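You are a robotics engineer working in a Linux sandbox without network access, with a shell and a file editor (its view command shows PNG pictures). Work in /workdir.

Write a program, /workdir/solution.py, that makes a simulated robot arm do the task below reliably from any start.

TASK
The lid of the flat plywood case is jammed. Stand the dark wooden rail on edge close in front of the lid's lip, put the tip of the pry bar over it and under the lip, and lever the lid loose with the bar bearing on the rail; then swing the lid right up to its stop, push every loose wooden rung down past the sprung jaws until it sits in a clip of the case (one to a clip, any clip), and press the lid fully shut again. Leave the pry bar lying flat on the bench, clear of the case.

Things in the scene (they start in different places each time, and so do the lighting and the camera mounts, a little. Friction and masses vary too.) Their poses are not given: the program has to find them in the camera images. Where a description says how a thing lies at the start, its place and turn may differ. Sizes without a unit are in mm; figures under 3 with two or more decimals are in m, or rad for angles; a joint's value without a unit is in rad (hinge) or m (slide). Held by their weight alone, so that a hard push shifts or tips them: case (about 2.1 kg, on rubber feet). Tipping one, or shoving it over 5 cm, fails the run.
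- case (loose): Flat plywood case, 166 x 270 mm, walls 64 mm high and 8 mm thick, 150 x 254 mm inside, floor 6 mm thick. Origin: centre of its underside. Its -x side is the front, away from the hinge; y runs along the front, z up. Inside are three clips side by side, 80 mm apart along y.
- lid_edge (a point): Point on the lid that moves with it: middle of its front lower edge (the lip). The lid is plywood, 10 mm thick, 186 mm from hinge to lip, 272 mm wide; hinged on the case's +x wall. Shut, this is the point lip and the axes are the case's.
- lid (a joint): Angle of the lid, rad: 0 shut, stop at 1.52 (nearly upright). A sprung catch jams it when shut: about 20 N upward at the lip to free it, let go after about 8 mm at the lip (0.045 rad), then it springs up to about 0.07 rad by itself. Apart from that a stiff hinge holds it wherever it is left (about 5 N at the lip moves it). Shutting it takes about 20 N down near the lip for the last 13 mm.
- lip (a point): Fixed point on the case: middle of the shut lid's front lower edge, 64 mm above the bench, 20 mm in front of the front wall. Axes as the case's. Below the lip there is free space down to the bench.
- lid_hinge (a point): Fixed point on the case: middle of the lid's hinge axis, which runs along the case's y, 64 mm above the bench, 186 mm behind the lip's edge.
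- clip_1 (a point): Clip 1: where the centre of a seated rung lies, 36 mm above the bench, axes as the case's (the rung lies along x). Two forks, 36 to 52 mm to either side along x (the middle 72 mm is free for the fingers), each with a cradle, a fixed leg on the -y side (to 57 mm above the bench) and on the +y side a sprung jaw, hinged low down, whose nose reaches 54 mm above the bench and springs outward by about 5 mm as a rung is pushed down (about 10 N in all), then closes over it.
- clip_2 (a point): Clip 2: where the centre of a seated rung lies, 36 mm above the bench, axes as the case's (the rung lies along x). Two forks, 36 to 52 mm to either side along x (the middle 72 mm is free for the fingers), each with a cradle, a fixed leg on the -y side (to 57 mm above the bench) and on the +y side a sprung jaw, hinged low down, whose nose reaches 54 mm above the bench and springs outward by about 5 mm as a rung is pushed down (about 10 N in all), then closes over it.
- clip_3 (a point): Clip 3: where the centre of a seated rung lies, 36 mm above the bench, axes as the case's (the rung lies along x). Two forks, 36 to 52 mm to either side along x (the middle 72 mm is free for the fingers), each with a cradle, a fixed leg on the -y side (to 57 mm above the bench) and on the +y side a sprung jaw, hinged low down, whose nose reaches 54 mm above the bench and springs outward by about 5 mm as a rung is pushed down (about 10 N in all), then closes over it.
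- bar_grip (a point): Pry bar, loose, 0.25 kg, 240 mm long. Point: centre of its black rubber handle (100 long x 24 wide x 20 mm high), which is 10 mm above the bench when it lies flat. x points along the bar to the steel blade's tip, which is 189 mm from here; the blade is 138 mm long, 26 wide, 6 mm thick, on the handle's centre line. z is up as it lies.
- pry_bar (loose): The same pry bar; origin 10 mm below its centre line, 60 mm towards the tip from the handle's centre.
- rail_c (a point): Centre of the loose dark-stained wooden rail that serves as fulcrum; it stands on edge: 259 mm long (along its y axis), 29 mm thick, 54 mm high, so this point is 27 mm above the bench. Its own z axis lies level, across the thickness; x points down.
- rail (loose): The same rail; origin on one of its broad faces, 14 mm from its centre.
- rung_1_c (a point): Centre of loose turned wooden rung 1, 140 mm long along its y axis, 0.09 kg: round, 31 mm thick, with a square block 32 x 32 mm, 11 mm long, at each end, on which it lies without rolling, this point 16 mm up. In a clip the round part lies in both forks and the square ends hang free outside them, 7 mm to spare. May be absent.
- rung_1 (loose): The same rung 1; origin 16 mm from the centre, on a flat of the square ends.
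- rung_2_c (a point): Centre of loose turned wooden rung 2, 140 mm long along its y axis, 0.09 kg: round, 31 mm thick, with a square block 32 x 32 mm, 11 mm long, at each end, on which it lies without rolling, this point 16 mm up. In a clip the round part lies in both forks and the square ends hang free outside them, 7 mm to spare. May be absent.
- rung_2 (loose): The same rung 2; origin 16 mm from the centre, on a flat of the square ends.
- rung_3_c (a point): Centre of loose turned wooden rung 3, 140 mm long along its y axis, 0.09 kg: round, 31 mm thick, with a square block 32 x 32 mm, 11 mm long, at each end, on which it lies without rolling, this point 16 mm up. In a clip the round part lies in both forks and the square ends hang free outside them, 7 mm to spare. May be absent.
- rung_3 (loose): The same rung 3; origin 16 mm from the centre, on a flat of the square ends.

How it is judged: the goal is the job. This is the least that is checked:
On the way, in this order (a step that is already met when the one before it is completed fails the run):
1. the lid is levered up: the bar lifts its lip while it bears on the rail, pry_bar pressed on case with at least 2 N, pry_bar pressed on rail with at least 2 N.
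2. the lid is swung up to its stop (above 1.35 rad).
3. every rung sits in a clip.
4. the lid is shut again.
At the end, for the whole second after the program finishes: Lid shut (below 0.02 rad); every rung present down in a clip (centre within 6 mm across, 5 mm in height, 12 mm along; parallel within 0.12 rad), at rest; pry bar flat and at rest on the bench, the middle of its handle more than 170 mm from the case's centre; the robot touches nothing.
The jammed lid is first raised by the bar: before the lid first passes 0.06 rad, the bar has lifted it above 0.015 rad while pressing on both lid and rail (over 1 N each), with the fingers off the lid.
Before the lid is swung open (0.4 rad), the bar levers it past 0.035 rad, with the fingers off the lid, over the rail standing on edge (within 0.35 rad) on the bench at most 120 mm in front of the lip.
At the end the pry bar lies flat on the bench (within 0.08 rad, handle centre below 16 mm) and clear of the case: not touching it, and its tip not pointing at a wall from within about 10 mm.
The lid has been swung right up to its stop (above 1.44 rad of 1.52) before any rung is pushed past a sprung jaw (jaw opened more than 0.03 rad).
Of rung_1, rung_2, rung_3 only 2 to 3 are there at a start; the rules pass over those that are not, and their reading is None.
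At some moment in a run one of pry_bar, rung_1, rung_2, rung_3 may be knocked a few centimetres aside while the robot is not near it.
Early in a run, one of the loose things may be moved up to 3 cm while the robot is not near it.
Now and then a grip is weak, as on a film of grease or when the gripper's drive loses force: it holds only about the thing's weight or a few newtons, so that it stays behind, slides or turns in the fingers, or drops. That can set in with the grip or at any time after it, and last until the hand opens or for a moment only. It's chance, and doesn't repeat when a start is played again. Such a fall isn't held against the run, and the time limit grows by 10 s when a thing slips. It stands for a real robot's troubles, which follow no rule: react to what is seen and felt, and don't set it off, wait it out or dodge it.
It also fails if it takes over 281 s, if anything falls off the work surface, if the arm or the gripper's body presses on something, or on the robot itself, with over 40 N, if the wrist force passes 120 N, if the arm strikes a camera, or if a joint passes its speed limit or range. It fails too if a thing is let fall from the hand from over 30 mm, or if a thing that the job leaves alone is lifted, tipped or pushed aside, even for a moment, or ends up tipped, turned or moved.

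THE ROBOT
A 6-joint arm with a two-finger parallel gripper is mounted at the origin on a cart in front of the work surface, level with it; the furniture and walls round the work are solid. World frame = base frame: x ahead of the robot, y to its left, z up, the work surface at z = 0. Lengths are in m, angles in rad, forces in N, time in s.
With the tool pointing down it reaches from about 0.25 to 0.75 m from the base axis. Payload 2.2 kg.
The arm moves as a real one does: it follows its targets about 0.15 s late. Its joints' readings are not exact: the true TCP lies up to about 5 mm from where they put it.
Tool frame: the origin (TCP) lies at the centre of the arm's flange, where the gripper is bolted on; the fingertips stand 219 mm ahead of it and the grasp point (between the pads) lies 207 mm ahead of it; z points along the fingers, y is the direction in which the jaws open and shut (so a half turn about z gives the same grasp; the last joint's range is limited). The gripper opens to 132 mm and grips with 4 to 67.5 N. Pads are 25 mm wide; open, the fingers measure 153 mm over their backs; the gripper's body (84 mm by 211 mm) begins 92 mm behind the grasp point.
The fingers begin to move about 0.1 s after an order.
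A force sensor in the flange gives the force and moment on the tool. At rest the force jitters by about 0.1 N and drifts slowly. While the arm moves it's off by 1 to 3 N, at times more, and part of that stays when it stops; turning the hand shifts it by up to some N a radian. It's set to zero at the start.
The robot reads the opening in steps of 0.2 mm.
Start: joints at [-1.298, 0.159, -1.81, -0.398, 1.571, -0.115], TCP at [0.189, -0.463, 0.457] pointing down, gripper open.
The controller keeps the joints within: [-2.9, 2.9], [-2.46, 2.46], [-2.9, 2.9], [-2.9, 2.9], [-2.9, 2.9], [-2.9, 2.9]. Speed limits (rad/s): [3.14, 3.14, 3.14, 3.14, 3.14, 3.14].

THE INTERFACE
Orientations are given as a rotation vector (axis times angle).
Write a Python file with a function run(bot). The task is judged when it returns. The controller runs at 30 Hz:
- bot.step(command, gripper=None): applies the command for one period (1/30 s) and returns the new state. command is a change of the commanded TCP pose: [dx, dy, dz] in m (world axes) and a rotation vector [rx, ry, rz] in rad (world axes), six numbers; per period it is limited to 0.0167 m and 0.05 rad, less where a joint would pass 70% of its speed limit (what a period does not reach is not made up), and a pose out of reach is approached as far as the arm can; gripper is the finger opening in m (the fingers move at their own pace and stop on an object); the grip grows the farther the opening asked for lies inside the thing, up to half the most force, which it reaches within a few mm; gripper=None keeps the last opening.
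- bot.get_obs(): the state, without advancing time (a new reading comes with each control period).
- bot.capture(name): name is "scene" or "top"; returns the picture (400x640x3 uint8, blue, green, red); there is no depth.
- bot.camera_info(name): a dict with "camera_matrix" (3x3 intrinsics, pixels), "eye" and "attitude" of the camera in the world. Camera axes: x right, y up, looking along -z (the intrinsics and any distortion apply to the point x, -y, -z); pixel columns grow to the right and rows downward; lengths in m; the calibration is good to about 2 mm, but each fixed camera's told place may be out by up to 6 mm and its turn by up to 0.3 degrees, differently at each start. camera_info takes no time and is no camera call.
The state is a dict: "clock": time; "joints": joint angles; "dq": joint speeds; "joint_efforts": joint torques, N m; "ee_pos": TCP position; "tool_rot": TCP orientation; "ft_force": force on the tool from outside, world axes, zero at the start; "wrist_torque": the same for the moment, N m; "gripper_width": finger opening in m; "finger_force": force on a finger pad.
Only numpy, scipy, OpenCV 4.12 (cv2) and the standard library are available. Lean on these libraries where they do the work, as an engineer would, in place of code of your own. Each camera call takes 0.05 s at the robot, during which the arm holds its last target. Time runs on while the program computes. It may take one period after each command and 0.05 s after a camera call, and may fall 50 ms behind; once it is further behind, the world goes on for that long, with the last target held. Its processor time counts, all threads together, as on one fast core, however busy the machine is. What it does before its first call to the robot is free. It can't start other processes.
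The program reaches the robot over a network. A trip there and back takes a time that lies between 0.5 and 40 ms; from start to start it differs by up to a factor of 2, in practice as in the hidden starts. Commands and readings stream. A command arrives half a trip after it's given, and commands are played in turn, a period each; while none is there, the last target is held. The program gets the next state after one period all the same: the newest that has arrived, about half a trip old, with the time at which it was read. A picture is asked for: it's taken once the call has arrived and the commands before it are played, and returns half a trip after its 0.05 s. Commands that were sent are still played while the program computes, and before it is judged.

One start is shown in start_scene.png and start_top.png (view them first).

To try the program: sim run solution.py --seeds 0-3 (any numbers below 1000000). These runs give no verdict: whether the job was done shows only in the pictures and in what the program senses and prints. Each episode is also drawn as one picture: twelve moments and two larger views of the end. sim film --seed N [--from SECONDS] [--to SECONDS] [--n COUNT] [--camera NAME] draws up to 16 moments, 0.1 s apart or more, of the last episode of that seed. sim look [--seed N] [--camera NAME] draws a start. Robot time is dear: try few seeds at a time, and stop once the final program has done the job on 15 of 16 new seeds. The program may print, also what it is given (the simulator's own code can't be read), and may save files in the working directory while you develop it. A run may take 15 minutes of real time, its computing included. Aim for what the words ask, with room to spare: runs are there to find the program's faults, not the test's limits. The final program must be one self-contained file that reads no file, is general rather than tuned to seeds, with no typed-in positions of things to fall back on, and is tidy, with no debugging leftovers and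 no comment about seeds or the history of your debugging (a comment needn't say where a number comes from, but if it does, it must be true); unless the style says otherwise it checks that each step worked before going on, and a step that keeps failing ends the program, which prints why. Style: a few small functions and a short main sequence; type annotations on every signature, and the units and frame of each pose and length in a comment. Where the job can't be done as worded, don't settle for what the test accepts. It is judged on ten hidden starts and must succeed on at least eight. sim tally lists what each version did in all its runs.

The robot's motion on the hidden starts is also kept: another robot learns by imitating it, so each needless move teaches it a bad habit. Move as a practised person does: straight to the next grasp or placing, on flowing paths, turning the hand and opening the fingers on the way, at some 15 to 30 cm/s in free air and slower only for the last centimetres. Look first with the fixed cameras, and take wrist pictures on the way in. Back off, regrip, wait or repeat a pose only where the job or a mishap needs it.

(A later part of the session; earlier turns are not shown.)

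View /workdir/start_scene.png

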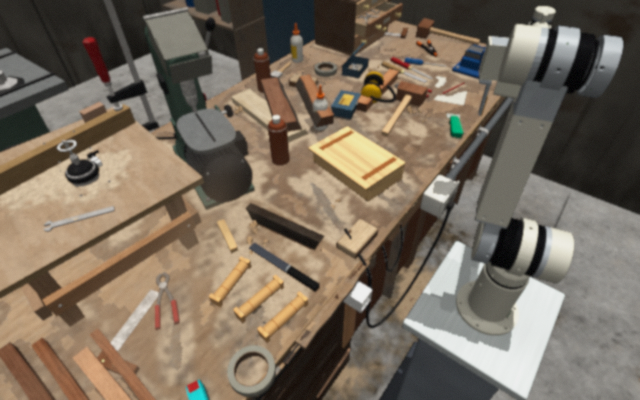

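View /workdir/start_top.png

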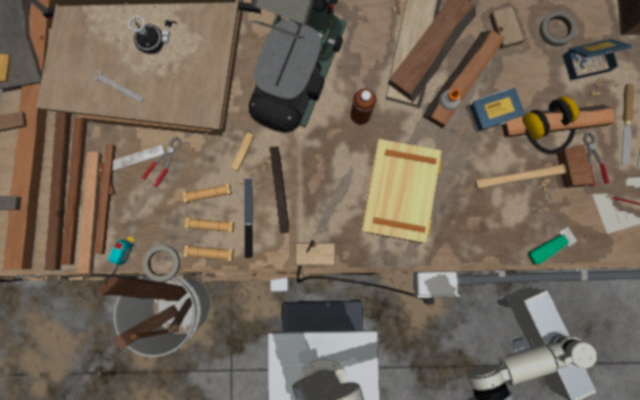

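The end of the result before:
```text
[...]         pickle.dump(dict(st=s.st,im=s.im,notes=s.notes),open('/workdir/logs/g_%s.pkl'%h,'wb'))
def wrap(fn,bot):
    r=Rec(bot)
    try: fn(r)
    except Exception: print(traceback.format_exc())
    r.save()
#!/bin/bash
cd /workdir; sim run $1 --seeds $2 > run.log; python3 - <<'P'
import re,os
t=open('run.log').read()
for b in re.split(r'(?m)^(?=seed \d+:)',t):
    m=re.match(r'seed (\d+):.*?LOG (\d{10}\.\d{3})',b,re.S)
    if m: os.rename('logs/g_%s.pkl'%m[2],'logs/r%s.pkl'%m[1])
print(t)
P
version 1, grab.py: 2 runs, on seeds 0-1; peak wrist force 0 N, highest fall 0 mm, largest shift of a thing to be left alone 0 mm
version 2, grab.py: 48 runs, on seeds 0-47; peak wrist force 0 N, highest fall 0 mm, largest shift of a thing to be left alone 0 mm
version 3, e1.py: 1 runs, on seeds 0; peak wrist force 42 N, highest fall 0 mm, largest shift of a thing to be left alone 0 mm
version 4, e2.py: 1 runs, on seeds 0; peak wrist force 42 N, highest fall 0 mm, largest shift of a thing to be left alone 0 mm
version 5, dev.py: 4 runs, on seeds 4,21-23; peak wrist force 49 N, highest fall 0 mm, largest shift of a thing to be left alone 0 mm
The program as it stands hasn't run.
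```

```bash
cd /workdir && sed -n 303,600p solution.py
```

```bash
cd /workdir && sed -n 600,895p solution.py
```

```text
    """Offsets (pixels) and strengths of the edges next to an outline, once it is slid as a whole to suit them."""
    span = np.ceil(1.5 * reach + 2.5)
    steps = np.arange(-span, span + 0.01, 0.25)
    falls = view.edges(cue, pixels, normals, span)
    moves = np.array(list(itertools.product(np.arange(-reach, reach + 0.01, 0.5), repeat=2))) @ normals.T
    met = np.clip(falls[np.arange(len(falls)), np.rint(4 * (moves + span - 0.3)).astype(int)], 0, None)
    falls = falls * (np.abs(steps - moves[np.sqrt(met).sum(1).argmax(), :, None]) < 2.5)
    strengths = falls.max(1)
    crest = np.clip(falls - 0.7 * strengths[:, None], 0, None) * (np.abs(steps - steps[falls.argmax(1), None]) < 1.6)
    return crest @ steps / (crest.sum(1) + 1e-9), strengths


def fit(view: View, shape: Shape, guess: Array, reach: float = 5.0) -> Sighting:
    """Pull a shape's silhouette onto the edges within `reach` pixels of a guessed spot."""
    spot = np.array(guess, float)
    for span in (reach, 1.5, 1.0):
        points, normals, _ = outline(view, shape, spot)
        pixels = view.project(to_world(points, spot))
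        offsets, strengths = snap(view, shape.cue, pixels, normals, span)
        slopes = [np.sum((view.project(to_world(points, spot + d)) - pixels) * normals, 1) / 1e-4 for d in np.eye(3) * 1e-4]
        jacobian = np.c_[np.array(slopes).T, np.ones(len(points))]  # last: blur shrinks the whole outline
        typical = max(np.percentile(strengths, 65), 0.02)
        weights = trust = np.clip(strengths / typical, 0, 1) ** 2
        for _ in range(6):
            weighted = jacobian.T * weights
            change = np.linalg.solve(weighted @ jacobian + np.diag([1, 1, 1e-2, 1e-3]), weighted @ offsets)
            misses = offsets - jacobian @ change
            weights = trust / (1 + (misses / 0.5) ** 2)
        spot += change[:3]
    lengthwise, crosswise = np.abs(jacobian[:, :2] @ turn(spot[2])[:2, :2]).T
    on_end = lengthwise > crosswise
    good = (np.abs(misses + change[3] + 0.3) < 0.8) & (strengths > 0.3 * typical)
    sides, ends = (good[group].sum() / max(group.sum(), 1) for group in (~on_end, on_end))
    return Sighting(spot, sides, ends, pixels + normals * offsets[:, None], normals, strengths, on_end)


def find_case(top: View) -> Array | None:
    """Spot of the shut case, whose lip faces the middle of the bench."""
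    shape = lid_shape(0.0)
    for middle in search([top], shape.cue, shape.size, shape.height, 0.008)[:2]:
        middle[2] = nearest_turn(middle[2], np.copysign(np.pi / 2, middle[1] - WORK_CENTRE[1]))
        seen = fit(top, shape, shifted(middle, -shape.middle))
        if min(seen.sides, seen.ends) > 0.45:
            return seen.spot
    return None


def is_steel(top: View, spot: Array, z: float) -> bool:
    """Whether a good part of the long thing at a spot, at height z (m), has the colour of steel."""
    return bool(np.percentile(top.plan("steel", spot, z, np.array([0.1, 0.004]), 0.004)[0], 70) > -0.09)


def find_bar(top: View) -> Array | None:
    """Spot of the pry bar; its black handle tells which way it points and where it lies lengthwise."""
    handle = np.r_[np.ones(10) / 20, -np.ones(96) / 96, np.ones(10) / 20]  # light, dark, light, in mm cells
    for middle in search([top], BAR.cue, BAR.size, BAR.height, 0.004)[:4]:
        axis = shifted(fit(top, BAR, shifted(middle, -BAR.middle)).spot, BAR.middle)
        light = top.plan("light", axis, 2 * BAR_Z, np.array([0.16, 0.004]), 0.001)[0].mean(0)
        match = np.convolve(light, handle, "valid")
        along = (match.argmax() - (len(match) - 1) / 2) / 1000
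        spot = shifted(axis, along, 0.0, np.pi * (along > 0))
        seen = fit(top, BAR, spot, 1.5)
        if seen.sides > 0.5 and abs(abs(along) - BAR.middle) < 0.025 and is_steel(top, axis, BAR_Z):
            return shifted(seen.spot, to_thing(spot, seen.spot)[0])
    return None


def find_rail(top: View) -> Array | None:
    """Spot of the rail, if it stands on edge."""
    for middle in search([top], RAIL.cue, RAIL.size, RAIL.height, 0.004)[:4]:
        seen = fit(top, RAIL, middle)
        if seen.sides > 0.5 and seen.ends > 0.25 and not is_steel(top, seen.spot, RAIL_HIGH):
            return seen.spot
    return None


def find_sticks(top: View, case: Array) -> list[Sighting]:
    """The pale sticks of about a rung's size outside the case, each fitted as a rung."""
    middles = search([top], RUNG.cue, RUNG.size, RUNG.height, 0.004)
    seen = [fit(top, RUNG, middle) for middle in middles if np.any(np.abs(to_thing(middle, case)) > [HINGE_X, LID_HALF])]
    return [one for one in seen if np.median(one.strengths) > 0.09]


def find_arrival(before: View, after: View, centre: Array, half: Array) -> Array | None:
    """Spot of a rung that has come to lie within `half` (m) of `centre` between two pictures, on whatever ground."""
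    change = sum(np.minimum(np.abs(after.cues[cue] - before.cues[cue]) / scale, 1.0)
                 for cue, scale in (("yellow", 0.1), ("red", 0.05), ("light", 0.3)))
    after.cues["change"] = cv2.GaussianBlur(change, (0, 0), 1.0)
    for spot in search([after], "change", RUNG.size, RIM_Z, 0.004, centre=centre, half=half)[:1]:
        plan, _ = after.plan("change", spot, RIM_Z, np.array([0.05, 0.008]), 0.004)
        if plan.mean() > 1.0:
            return spot
    return None


def lid_angle(views: list[View], spot: Array, shape_at: Callable[[float], Shape], angles: Array) -> tuple[float, float]:
    """Which of the angles puts the lid's outline on the strongest edges, and their strength."""
    scores = np.zeros(len(angles))
    for (index, angle), view in itertools.product(enumerate(angles), views):
        shape = shape_at(angle)
        points, normals, owners = outline(view, shape, spot)
        lid = owners == len(shape.parts) - 1
        falls = view.edges(shape.cue, view.project(to_world(points[lid], spot)), normals[lid])
        scores[index] += np.clip(falls, 0, 0.5).mean()
    return float(angles[scores.argmax()]), float(scores.max())


# ---------------------------------------------------------------- what is where

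class Calibration:
    """Offset (m) from where the top camera sees a thing to where the robot reads it: a shift, a stretch and a turn."""

    def __init__(self) -> None:
        self.terms = np.zeros(4)
        self.spread = np.diag([0.006, 0.006, 0.005, 0.005]) ** 2
        self.bench_z = 0.0  # the robot's reading of the bench top, m

    @staticmethod
    def slopes(xy: Array) -> Array:
        """How the offset at a place (m, world) depends on the four terms."""
        x, y = xy[:2] - WORK_CENTRE
        return np.array([[1, 0, x, -y], [0, 1, y, x]])

    def offset(self, xy: Array) -> Array:
        """The offset at a place (m, world)."""
        return self.slopes(xy) @ self.terms

    def learn(self, seen: Array, read: Array, yaw: float, noise: float = 0.0007) -> None:
        """Take in that a place seen (m) is read (m) elsewhere, along one direction; wild values are ignored."""
        direction = turn(yaw)[:2, 0]
        row = direction @ self.slopes(seen)
        surprise = direction @ (read[:2] - seen[:2]) - row @ self.terms
        variance = row @ self.spread @ row + noise ** 2
        if abs(surprise) < 0.003 + 4 * np.sqrt(variance):
            gain = self.spread @ row / variance
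            self.terms = self.terms + gain * surprise
            self.spread = self.spread - np.outer(gain, row @ self.spread)


@dataclass(eq=False)
class Thing:
    """A loose thing and what is known of it."""
    name: str
    shape: Shape
    spot: Array
    mark: Sighting | None  # its edges in the scene camera, for a quick glance; None once the robot has moved it
    home: Array | None = None  # the free spot from which it was first taken
    let_go: Array | None = None  # the pose in which it was set down, until the camera has been calibrated by it
    before: View | None = None  # the top camera's picture when it was taken

    def footprint(self) -> tuple[Array, tuple[float, float]]:
        """Centre spot and size (m) of its outline."""
        return shifted(self.spot, self.shape.middle), self.shape.size


class Bench:
    """What the cameras have shown of the work."""

    def __init__(self, bot: Any) -> None:
        self.bot = bot
        self.scene_shift = np.zeros(3)  # m, world: makes the scene camera agree with the top one at the case
        top, side = self.view("top"), (bot.capture("scene"), bot.camera_info("scene"))
        case = find_case(top)
        if case is None:
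            raise Hopeless("the case is not in sight")
        self.case, self.lid = case, 0.0  # its spot and the lid's angle
        self.scene_shift[:2] = case[:2] - fit(View(*side, np.zeros(3)), lid_shape(0.0), case, 7.0).spot[:2]
        scene = View(*side, self.scene_shift)
        self.rail = self.noted("rail", RAIL, find_rail(top), scene)
        self.bar = self.noted("pry bar", BAR, find_bar(top), scene)
        sticks = [(seen, self.noted("rung", RUNG, seen.spot, scene)) for seen in find_sticks(top, case)]
        self.rungs = [stick for seen, stick in sticks
                      if min(seen.sides, stick.mark.sides) > 0.7 and min(seen.ends, stick.mark.ends) > 0.45]
        if len(self.rungs) not in (2, 3):
            raise Hopeless(f"{len(self.rungs)} rungs are in sight, not two or three")
        self.strays = [stick.spot for _, stick in sticks if stick not in self.rungs]  # spots of other sticks
        self.offcut = search([top, scene], "light", OFFCUT_SIZE, OFFCUT_HIGH, 0.003, border_score,
                             np.array([WORK_CENTRE[0], (case[1] + self.bar.spot[1]) / 2]), np.array([0.19, 0.12]))[0]
        self.calibration = Calibration()
        for seen, aside in ((case, case), (self.rungs[0].spot, self.rungs[0].mark.spot)):
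            for yaw in (0.0, np.pi / 2):  # until the robot knows better, the truth lies midway between the cameras
                self.calibration.learn(seen, (seen[:2] + aside[:2] - self.scene_shift[:2]) / 2, yaw, 0.005)

    def view(self, name: str) -> View:
        """A fresh picture from a camera."""
        return View(self.bot.capture(name), self.bot.camera_info(name), self.scene_shift * (name == "scene"))

    @staticmethod
    def noted(name: str, shape: Shape, spot: Array | None, scene: View) -> Thing:
        """A thing found from above, with its edges in the scene camera."""
        if spot is None:
            raise Hopeless(f"the {name} is not in sight")
        return Thing(name, shape, spot, fit(scene, shape, spot, 3.0))

    def still_there(self, thing: Thing) -> bool:
        """Whether a glance shows the thing's edges where they were; the hand may hide some of them."""
        mark = thing.mark
        if mark is None:
            return False
        kept = self.view("scene").edges(thing.shape.cue, mark.pixels, mark.normals)[:, 0] > 0.45 * mark.strengths
        return bool(kept[~mark.on_end].mean() > 0.35 and kept[mark.on_end].mean() > 0.25)

    def find_again(self, thing: Thing) -> bool:
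        """Look for a thing from above and note its new spot; False if it is not in sight."""
        top = self.view("top")
        if thing.shape is RUNG:
            others = self.strays + [other.spot for other in self.rungs if other is not thing]
            spots = [seen.spot for seen in find_sticks(top, self.case) if seen.sides > 0.7 and seen.ends > 0.45
                     and all(np.linalg.norm(seen.spot[:2] - other[:2]) > 0.012 for other in others)]
            spot = min(spots, key=lambda one: np.linalg.norm(one[:2] - thing.spot[:2]), default=None)
        else:
            spot = find_rail(top) if thing.shape is RAIL else find_bar(top)
        if spot is not None:
            thing.spot, thing.mark = spot, fit(self.view("scene"), thing.shape, spot, 3.0)
        return spot is not None

    def follow_case(self, top: View) -> bool:
        """Note the case's new spot if it has moved, and tell whether it has."""
        is_open = self.lid > LID_STOP / 2
        seen = fit(top, open_case_shape(self.lid) if is_open else lid_shape(self.lid), self.case, 6.0)
        spot = seen.spot if min(seen.sides, seen.ends) > 0.55 else None if is_open else find_case(top)
        moved = spot is not None and np.linalg.norm((spot - self.case) * [1, 1, 0.15]) > (0.0035 if self.lid > 0 else 0.0015)
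        self.case = spot if moved else self.case
        return moved

    def follow_rail(self, top: View) -> bool:
        """Note the rail's spot, near where it is thought to stand; False if it is not seen standing there."""
        seen = fit(top, RAIL, self.rail.spot)
        if seen.sides > 0.4 and seen.ends > 0.15:
            self.rail.spot = seen.spot
            self.calibrate_by(self.rail, 0.0)
            return True
        return False

    def calibrate_by(self, thing: Thing, hold: float) -> None:
        """Learn from a thing just seen, which the fingers centred sideways, `hold` (m) along it, as they set it down."""
        if thing.let_go is not None:
            self.calibration.learn(shifted(thing.spot, hold), thing.let_go, thing.spot[2] + np.pi / 2)
            thing.let_go = None

    def look_at_lid(self) -> None:
        """Measure the angle of the nearly shut lid."""
        views, angles = [self.view("top"), self.view("scene")], np.arange(-0.015, 0.16, 0.015)
        self.lid = lid_angle(views, self.case, lid_shape, angles)[0]
        if self.follow_case(views[0]):
            self.lid = lid_angle(views, self.case, lid_shape, angles)[0]

    def look_at_open_lid(self, top: View) -> None:
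        """Measure the angle of the lid, which ought to stand upright."""
        angle, strength = lid_angle([top], self.case, open_case_shape, np.arange(1.3, 1.59, 0.02))
        print("open", angle, strength)
        if strength < 0.05:
            angle, _ = lid_angle([top], self.case, lid_shape, np.arange(0.06, 1.3, 0.03))
        self.lid = min(angle, LID_STOP)

    def obstacles(self, thing: Thing) -> list[tuple[Array, tuple[float, float]]]:
        """Footprints of all the loose things on the bench but one."""
        return ([(self.offcut, OFFCUT_SIZE)] + [(spot, RUNG.size) for spot in self.strays]
                + [other.footprint() for other in [self.rail, self.bar] + self.rungs if other is not thing])

    def opening(self, thing: Thing, hold: float, width: float, play: float) -> float:
        """The opening (m) for a thing of a width, gripped `hold` along it: `play` to each side, less if it is crowded."""
        fingers = shifted(thing.spot, hold), (2 * PAD_HALF, width + 2 * FINGER)
        room = min(gap(*fingers, *other) for other in self.obstacles(thing))
        return width + 2 * float(np.clip(room / 2, 0.007, play))

    def pose(self, spot: Array, point: Any, heading: float = 0.0, pitch: float = 0.0) -> Array:
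        """The pose at a point (m) of a thing's frame, with a heading in that frame."""
        seen = to_world(point, spot)
        return np.r_[seen + np.r_[self.calibration.offset(seen), self.calibration.bench_z], spot[2] + heading, pitch, 0.0]

    def seen_at(self, pose: Array) -> Array:
        """The spot at which the top camera would see a thing lying under a pose."""
        return np.r_[pose[:2] - self.calibration.offset(pose), pose[3]]


# ---------------------------------------------------------------- the arm

class Arm:
    """Smooth motion of the grasp point, watched by the force sensor."""

    def __init__(self, bot: Any) -> None:
        self.bot = bot
        self.state = bot.get_obs()
        self.pose = np.zeros(6)  # the commanded pose
        self.pose = self.reading()
        self.fingers: float | None = None  # the commanded opening, m
        self.held: float | None = None  # width of the thing in the fingers, m
        self.source = self.pose  # the pose in which that thing can be laid down again
        self.forces = [np.array(self.state["ft_force"])] * 45  # the latest forces on the tool, world axes

    def reading(self) -> Array:
        """The pose that the joints report."""
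        tool = Rotation.from_rotvec(self.state["tool_rot"])
        roll, pitch, heading = tool.as_euler("xyz")
        return np.r_[self.state["ee_pos"] + tool.apply([0, 0, GRASP_DEPTH]),
                     nearest_turn(heading, self.pose[3], 2 * np.pi), pitch, nearest_turn(roll, 0.0)]
```

```text

    def force(self) -> Array:
        """The force on the tool, world axes, with the sensor's wandering offset still in it."""
        return np.mean(self.forces[-2:], 0)

    def steady_force(self, periods: int = 12) -> Array:
        """The usual force over the last periods, without the very latest."""
        return np.median(self.forces[-periods:-3], 0)

    def jolt(self, periods: int = 12) -> Array:
        """The force that has set in just now, world axes."""
        return self.forces[-1] - self.steady_force(periods)

    def step(self, pose: Array) -> None:
        """Command a pose for one period."""
        change = np.r_[flange(pose) - flange(self.pose), (attitude(pose) * attitude(self.pose).inv()).as_rotvec()]
        self.state = self.bot.step(change, gripper=self.fingers)
        self.pose = np.array(pose)
        self.forces = self.forces[1:] + [np.array(self.state["ft_force"])]
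        if self.held is not None and self.state["gripper_width"] < self.held - 0.006:
            self.held = None
            raise Slipped("the thing slipped out of the fingers")

    def plan(self, legs: list[Leg], blend: float = 0.4) -> Array:
        """One pose per period along straight legs, whose corners and ends are rounded over `blend` seconds."""
        poses, times = [self.pose], [0.0]
        for pose, speed in legs:
            way = pose - poses[-1]
            times.append(times[-1] + max(np.linalg.norm(way[:3]) / speed, np.linalg.norm(way[3:]) / 1.3,
                                         np.linalg.norm(flange(pose) - flange(poses[-1])) / 0.34, 1e-4))
            poses.append(pose)
        window = np.hanning(round(blend / DT) + 2)[1:-1]
        ticks = np.arange(2 - len(window), times[-1] / DT + len(window)) * DT
        return np.array([np.convolve(np.interp(ticks, times, column), window / window.sum(), "valid")
                         for column in np.array(poses).T]).T

    def follow(self, path: Array, until: Callable[[], bool] = lambda: False, bump: float = 15.0) -> bool:
        """Follow a path; True if `until` cut it short. A sudden force beyond `bump` is a mishap."""
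        for pose in path:
            self.step(pose)
            if until():
                self.halt()
                return True
            if min(np.linalg.norm(self.jolt(periods)) for periods in (12, 45)) > bump:
                self.halt()
                raise Mishap("the hand bumped into something")
        return False

    def move(self, legs: list[Leg], until: Callable[[], bool] = lambda: False, bump: float = 15.0) -> bool:
        """Plan and follow legs."""
        return self.follow(self.plan(legs), until, bump)

    def touches(self, below: float, force: float) -> Callable[[], bool]:
        """A test for meeting something underneath, once the grasp point is below a height (m)."""
        return lambda: self.pose[2] < below and self.jolt()[2] > force

    def halt(self) -> None:
        """Take back the way that the arm has yet to go, so that it presses no harder."""
        goal, start = np.r_[self.reading()[:3], self.pose[3:]], self.pose
        for pose in np.linspace(start, goal, int(np.linalg.norm(goal - start) / 0.01) + 2)[1:]:
            self.step(pose)

    def pause(self, seconds: float) -> None:
        """Hold the pose while the arm or the fingers catch up."""
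        for _ in range(round(seconds / DT)):
            self.step(self.pose)

    def close_on(self, width: float) -> None:
        """Start to close the fingers on a thing of this width (m)."""
        self.fingers = width - 0.010
        self.step(self.pose)

    def confirm_grip(self, width: float) -> None:
        """Wait until the fingers hold a thing of this width (m) firmly."""
        for _ in range(18):
            if abs(self.state["gripper_width"] - width) < 0.004 and self.state["finger_force"] > 10:
                self.held, self.source = width, at_height(self.pose, self.reading()[2])
                return
            self.step(self.pose)
        self.release(width + 0.018)
        raise Mishap("the fingers got no firm hold")

    def release(self, opening: float) -> None:
        """Open the fingers to an opening (m) and wait until they have let go."""
        self.held, self.fingers = None, opening
        for _ in range(15):
            self.step(self.pose)
            if self.state["gripper_width"] > opening - 0.005:
                return


def flange(pose: Array) -> Array:
    """Where the flange is (m, world) in a pose."""
    return backed(pose, [0, 0, GRASP_DEPTH])[:3]


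def inboard(pose: Array, length: float = 0.0) -> Array:
    """The pose, drawn in so that the gripper and a thing sticking out `length` (m) ahead stay off the furniture."""
    c, s = np.cos(pose[3]), np.sin(pose[3])
    extent = max(BODY_HALF[0] * abs(c) + BODY_HALF[1] * abs(s), length * c)
    limit = FURNITURE_X - extent if pose[1] > FURNITURE_Y else np.inf
    return np.r_[min(pose[0], limit), pose[1:]]


def across(start: Array, goal: Array, length: float = 0.0) -> list[Leg]:
    """Legs from one pose to another, straight unless the furniture is in the way."""
    return [(inboard(pose, length), FAST) for pose in np.linspace(start, goal, 7)[1:-1]] + [(goal, FAST)]


def way_up(pose: Array) -> list[Leg]:
    """Legs from a pose up to cruising height, first along the fingers and clear of the furniture."""
    if pose[2] >= CRUISE:
        return [(pose, BRISK)]
    up = at_height(backed(pose, [0, 0, CRUISE - pose[2]]), CRUISE)
    return [(backed(pose, [0, 0, min(0.035, CRUISE - pose[2])]), BRISK), (inboard(up), BRISK)]


def way_down(pose: Array) -> list[Leg]:
    """Legs from cruising height down to a pose, the way up backwards; the first leg's pose is where they begin."""
    (near, _), (hover, _) = way_up(pose)
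    return [(hover, FAST), (near, BRISK), (pose, SLOW)]


def way_to(arm: Arm, legs: list[Leg], length: float = 0.0) -> list[Leg]:
    """Legs up from the present pose and across to the first of some further legs, then those."""
    up = way_up(arm.pose)
    return up + across(up[-1][0], legs[0][0], length) + legs[1:]


def passing(path: Array, pose: Array) -> int:
    """The period in which a path comes nearest to a pose."""
    return int(np.linalg.norm(path[:, :3] - pose[:3], axis=1).argmin())


def travel(arm: Arm, legs: list[Leg], opening: float, blend: float = 0.4) -> Array:
    """Rise from the present pose and start the fingers towards an opening (m); returns the rest of the path."""
    path = arm.plan(way_to(arm, legs), blend)
    risen = passing(path, way_up(arm.pose)[-1][0])
    arm.follow(path[:risen])
    arm.fingers = opening
    return path[risen:]


def locate(arm: Arm, bench: Bench, thing: Thing) -> bool:
    """Make sure of a thing's spot, moving the arm out of the picture only if it has to; False if it is not found."""
    if bench.still_there(thing) or bench.find_again(thing):
        return True
    y = max(arm.pose[1] + 0.28, 0.24) if arm.pose[1] < 0.13 else min(arm.pose[1] - 0.28, 0.0)
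    arm.move(way_to(arm, [(np.r_[0.47, y, 0.13, arm.pose[3], 0, 0], FAST)]))
    arm.pause(0.2)
    return bench.find_again(thing)


def reach(arm: Arm, bench: Bench, thing: Thing, way_in: list[Leg], opening: float, until: Callable[[], bool]) -> bool:
    """Come down on a thing with the fingers at an opening (m), after a last glance where the way turns downward."""
    path = travel(arm, way_in, opening)
    corner = passing(path, way_in[0][0])
    arm.follow(path[:corner])
    if thing.mark is not None and not bench.still_there(thing):
        raise Mishap(f"the {thing.name} has moved")
    return arm.follow(path[corner:], until)


def set_down(arm: Arm, pose: Array, way_out: list[Leg], length: float = 0.0) -> None:
    """Leave by `way_out`, lower the held thing, which sticks out `length` (m), until it rests at a pose, and let go."""
    hover, near, _ = way_down(pose)
    legs = way_out + across(way_out[-1][0], hover[0], length) + [near, (backed(pose, [0, 0, 0.004]), SLOW)]
    arm.move(legs + [(backed(pose, [0, 0, -0.002]), FEEL)], arm.touches(pose[2] + 0.035, 8.0))
    arm.release(arm.held + 0.016)


# ---------------------------------------------------------------- the rail

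def rail_place(bench: Bench) -> Array:
    """The spot for the rail: before the middle of the lip, slid along it and skewed as far as the offcut requires."""
    def cost(spot: Array, slide: float, skew: float) -> float:
        room = gap(spot, RAIL.size, bench.offcut, OFFCUT_SIZE)
        near, far = sorted(shifted(spot, end)[0] for end in (-RAIL.size[0] / 2, RAIL.size[0] / 2))
        return (abs(slide) + 2 * max(abs(slide) - 0.07, 0) + 0.3 * abs(skew) + (room < 0.006)
                + 2 * max(0.024 - room, 0) + 4 * max(0.015 - room, 0)
                + 2 * max(BENCH_X[0] - near, 0) + 10 * max(far - BENCH_X[1], 0))

    middle = shifted(bench.case, LIP_X - RAIL_GAP - RAIL_THICK / 2, 0.0, np.pi / 2)
    options = [(shifted(shifted(middle, 0, 0, skew), slide), slide, skew)
               for slide in np.arange(-0.12, 0.121, 0.01) for skew in (0.0, -0.07, 0.07, -0.14, 0.14)]
    best = min(options, key=lambda option: cost(*option))
    if cost(*best) >= 1:
        raise Hopeless("a stray block lies where the rail would have to stand")
    return best[0]


def rail_face(bench: Bench, y: float) -> float:
    """Case-frame x (m) of the rail's face towards the case, at a case-frame y (m)."""
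    x0, y0 = to_thing(bench.rail.spot, bench.case)
    return x0 + (y - y0) / np.tan(bench.rail.spot[2] - bench.case[2]) + RAIL_THICK / 2


def pry_place(bench: Bench) -> float:
    """Case-frame y (m) at which to work the lid: near the middle, on the rail, with room for the hand and the handle."""
    slide, obstacles = to_thing(bench.rail.spot, bench.case)[1], bench.obstacles(bench.bar)

    def cost(y: float) -> float:
        hand = bench.pose(bench.case, [LIP_X - 0.185, y, 0])
        room = min(gap(shifted(bench.case, LIP_X - 0.17, y), (0.12, 0.03), *other) for other in obstacles)
        return abs(y) + 3 * max(0.015 - room, 0) + 4 * (hand[0] - inboard(hand)[0]) + 10 * max(abs(y - slide) - 0.085, 0)

    return min(np.arange(-0.09, 0.0901, 0.01), key=cost)


def rail_ready(bench: Bench) -> bool:
    """Whether the rail stands where it can serve as the fulcrum and leaves room for the fingers under the lip."""
    skew = nearest_turn(bench.rail.spot[2] - bench.case[2] - np.pi / 2, 0.0)
    if abs(skew) > 0.18 or abs(to_thing(bench.rail.spot, bench.case)[1]) > 0.135:
        return False
    return -0.010 < LIP_X - rail_face(bench, pry_place(bench)) - RAIL_GAP < 0.014


def stand_rail(arm: Arm, bench: Bench) -> None:
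    """Carry the rail, on edge and just high enough to pass over the offcut, to its place before the lip."""
    rail = bench.rail
    rail_place(bench)  # gives up before the rail is touched if there is no room
    rail.spot[2] = nearest_turn(rail.spot[2], bench.case[2] + np.pi / 2)
    grasp = bench.pose(rail.spot, [0, 0, 0.033])
    reach(arm, bench, rail, [(at_height(grasp, 0.12), FAST)] + way_down(grasp)[1:], 0.062, lambda: False)
    arm.close_on(RAIL_THICK)
    bench.follow_case(bench.view("top"))
    arm.confirm_grip(RAIL_THICK)
    base = arm.source[2]
    place, carry = bench.pose(rail_place(bench), [0, 0, 0]), base + OFFCUT_HIGH + 0.013
    arm.move([(at_height(grasp, carry), BRISK), (at_height(place, carry), 0.2), (at_height(place, base + 0.004), SLOW),
              (at_height(place, base - 0.005), FEEL)], arm.touches(base + 0.02, 5.0))
    arm.release(0.058)
    rail.spot, rail.mark, rail.let_go = bench.seen_at(arm.reading()), None, arm.reading()


# ---------------------------------------------------------------- the pry bar

def take_bar(arm: Arm, bench: Bench) -> None:
    """Start to grip the bar's handle just above the bench, whose height the fingertips feel."""
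    bar = bench.bar
    bar.spot[2] = nearest_turn(bar.spot[2], 0.0, 2 * np.pi)
    low = bench.pose(bar.spot, [BAR_HOLD, 0, FINGERTIP])
    way_in = way_down(at_height(low, low[2] + 0.007)) + [(at_height(low, low[2] - 0.009), FEEL)]
    felt = reach(arm, bench, bar, way_in, bench.opening(bar, BAR_HOLD, HANDLE_WIDE, 0.014), arm.touches(low[2] + 0.015, 4.0))
    if not felt or abs(arm.pose[2] - FINGERTIP) > 0.008:
        raise Mishap("the fingers did not reach the bench beside the bar")
    bench.calibration.bench_z = arm.pose[2] - FINGERTIP
    bar.home = bar.spot if bar.home is None else bar.home
    arm.step(at_height(low, arm.pose[2] + 0.0025))
    arm.close_on(HANDLE_WIDE)


def lay_bar(arm: Arm, bench: Bench) -> None:
    """Draw the held bar back from the lip and lay it where it first lay."""
    bar, length = bench.bar, BAR_TIP - BAR_HOLD
    tip = to_thing(shifted(bench.seen_at(arm.pose), length), bench.case)
    level = np.r_[arm.pose[:2], max(arm.pose[2], arm.source[2] + RAIL_HIGH), arm.pose[3], 0, 0]
    back = backed(level, [np.clip(tip[0] - LIP_X + 0.03, 0, 0.05), 0, 0.002])
    home = at_height(bench.pose(bar.home, [BAR_HOLD, 0, 0]), arm.source[2])
    set_down(arm, home, [(level, 0.1), (back, 0.12), (at_height(back, max(back[2], CRUISE)), BRISK)], length)
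    bar.spot, bar.mark, bar.let_go = shifted(bench.seen_at(arm.reading()), -BAR_HOLD), None, arm.reading()


def stow_bar(arm: Arm, bench: Bench) -> None:
    """See to it that the bar lies on the bare bench, away from the case."""
    if not locate(arm, bench, bench.bar):
        raise Mishap("the pry bar is not in sight")
    room = min(gap(*bench.bar.footprint(), *other) for other in bench.obstacles(bench.bar))
    clear = min(gap(*bench.bar.footprint(), bench.case, (-2 * LIP_X, 2 * LID_HALF)) - 0.03,
                np.linalg.norm(bench.bar.spot[:2] - bench.case[:2]) - 0.19)
    if clear < 0 or (room < -0.005 and np.linalg.norm(bench.bar.spot[:2] - bench.bar.home[:2]) > 0.015):
        take_bar(arm, bench)
        arm.confirm_grip(HANDLE_WIDE)
        lay_bar(arm, bench)
        arm.move(way_up(arm.pose))


@dataclass
class Lever:
    """The held bar over the rail, at a y (m) of the case's frame."""
    bench: Bench
    y: float
    under: float  # tool z of the blade's underside, m from the grasp point
    length: float = BAR_TIP - BAR_HOLD  # from the grasp point to the tip, m

    def edge(self, pitch: float) -> float:
        """Case-frame x (m) of the rail's edge on which the blade rests at a pitch."""
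        return rail_face(self.bench, self.y) - RAIL_THICK * (pitch < 0)

    def pose(self, tip: float, pitch: float, lift: float) -> Array:
        """The pose with the blade `lift` (m) over the rail and, were it level, its tip at case-frame x = `tip` (m)."""
        edge = self.edge(pitch)
        rest = self.bench.pose(self.bench.case, [edge, self.y, RAIL_HIGH + lift], pitch=pitch)
        return backed(rest, [self.length - (tip - edge), 0, self.under])
```

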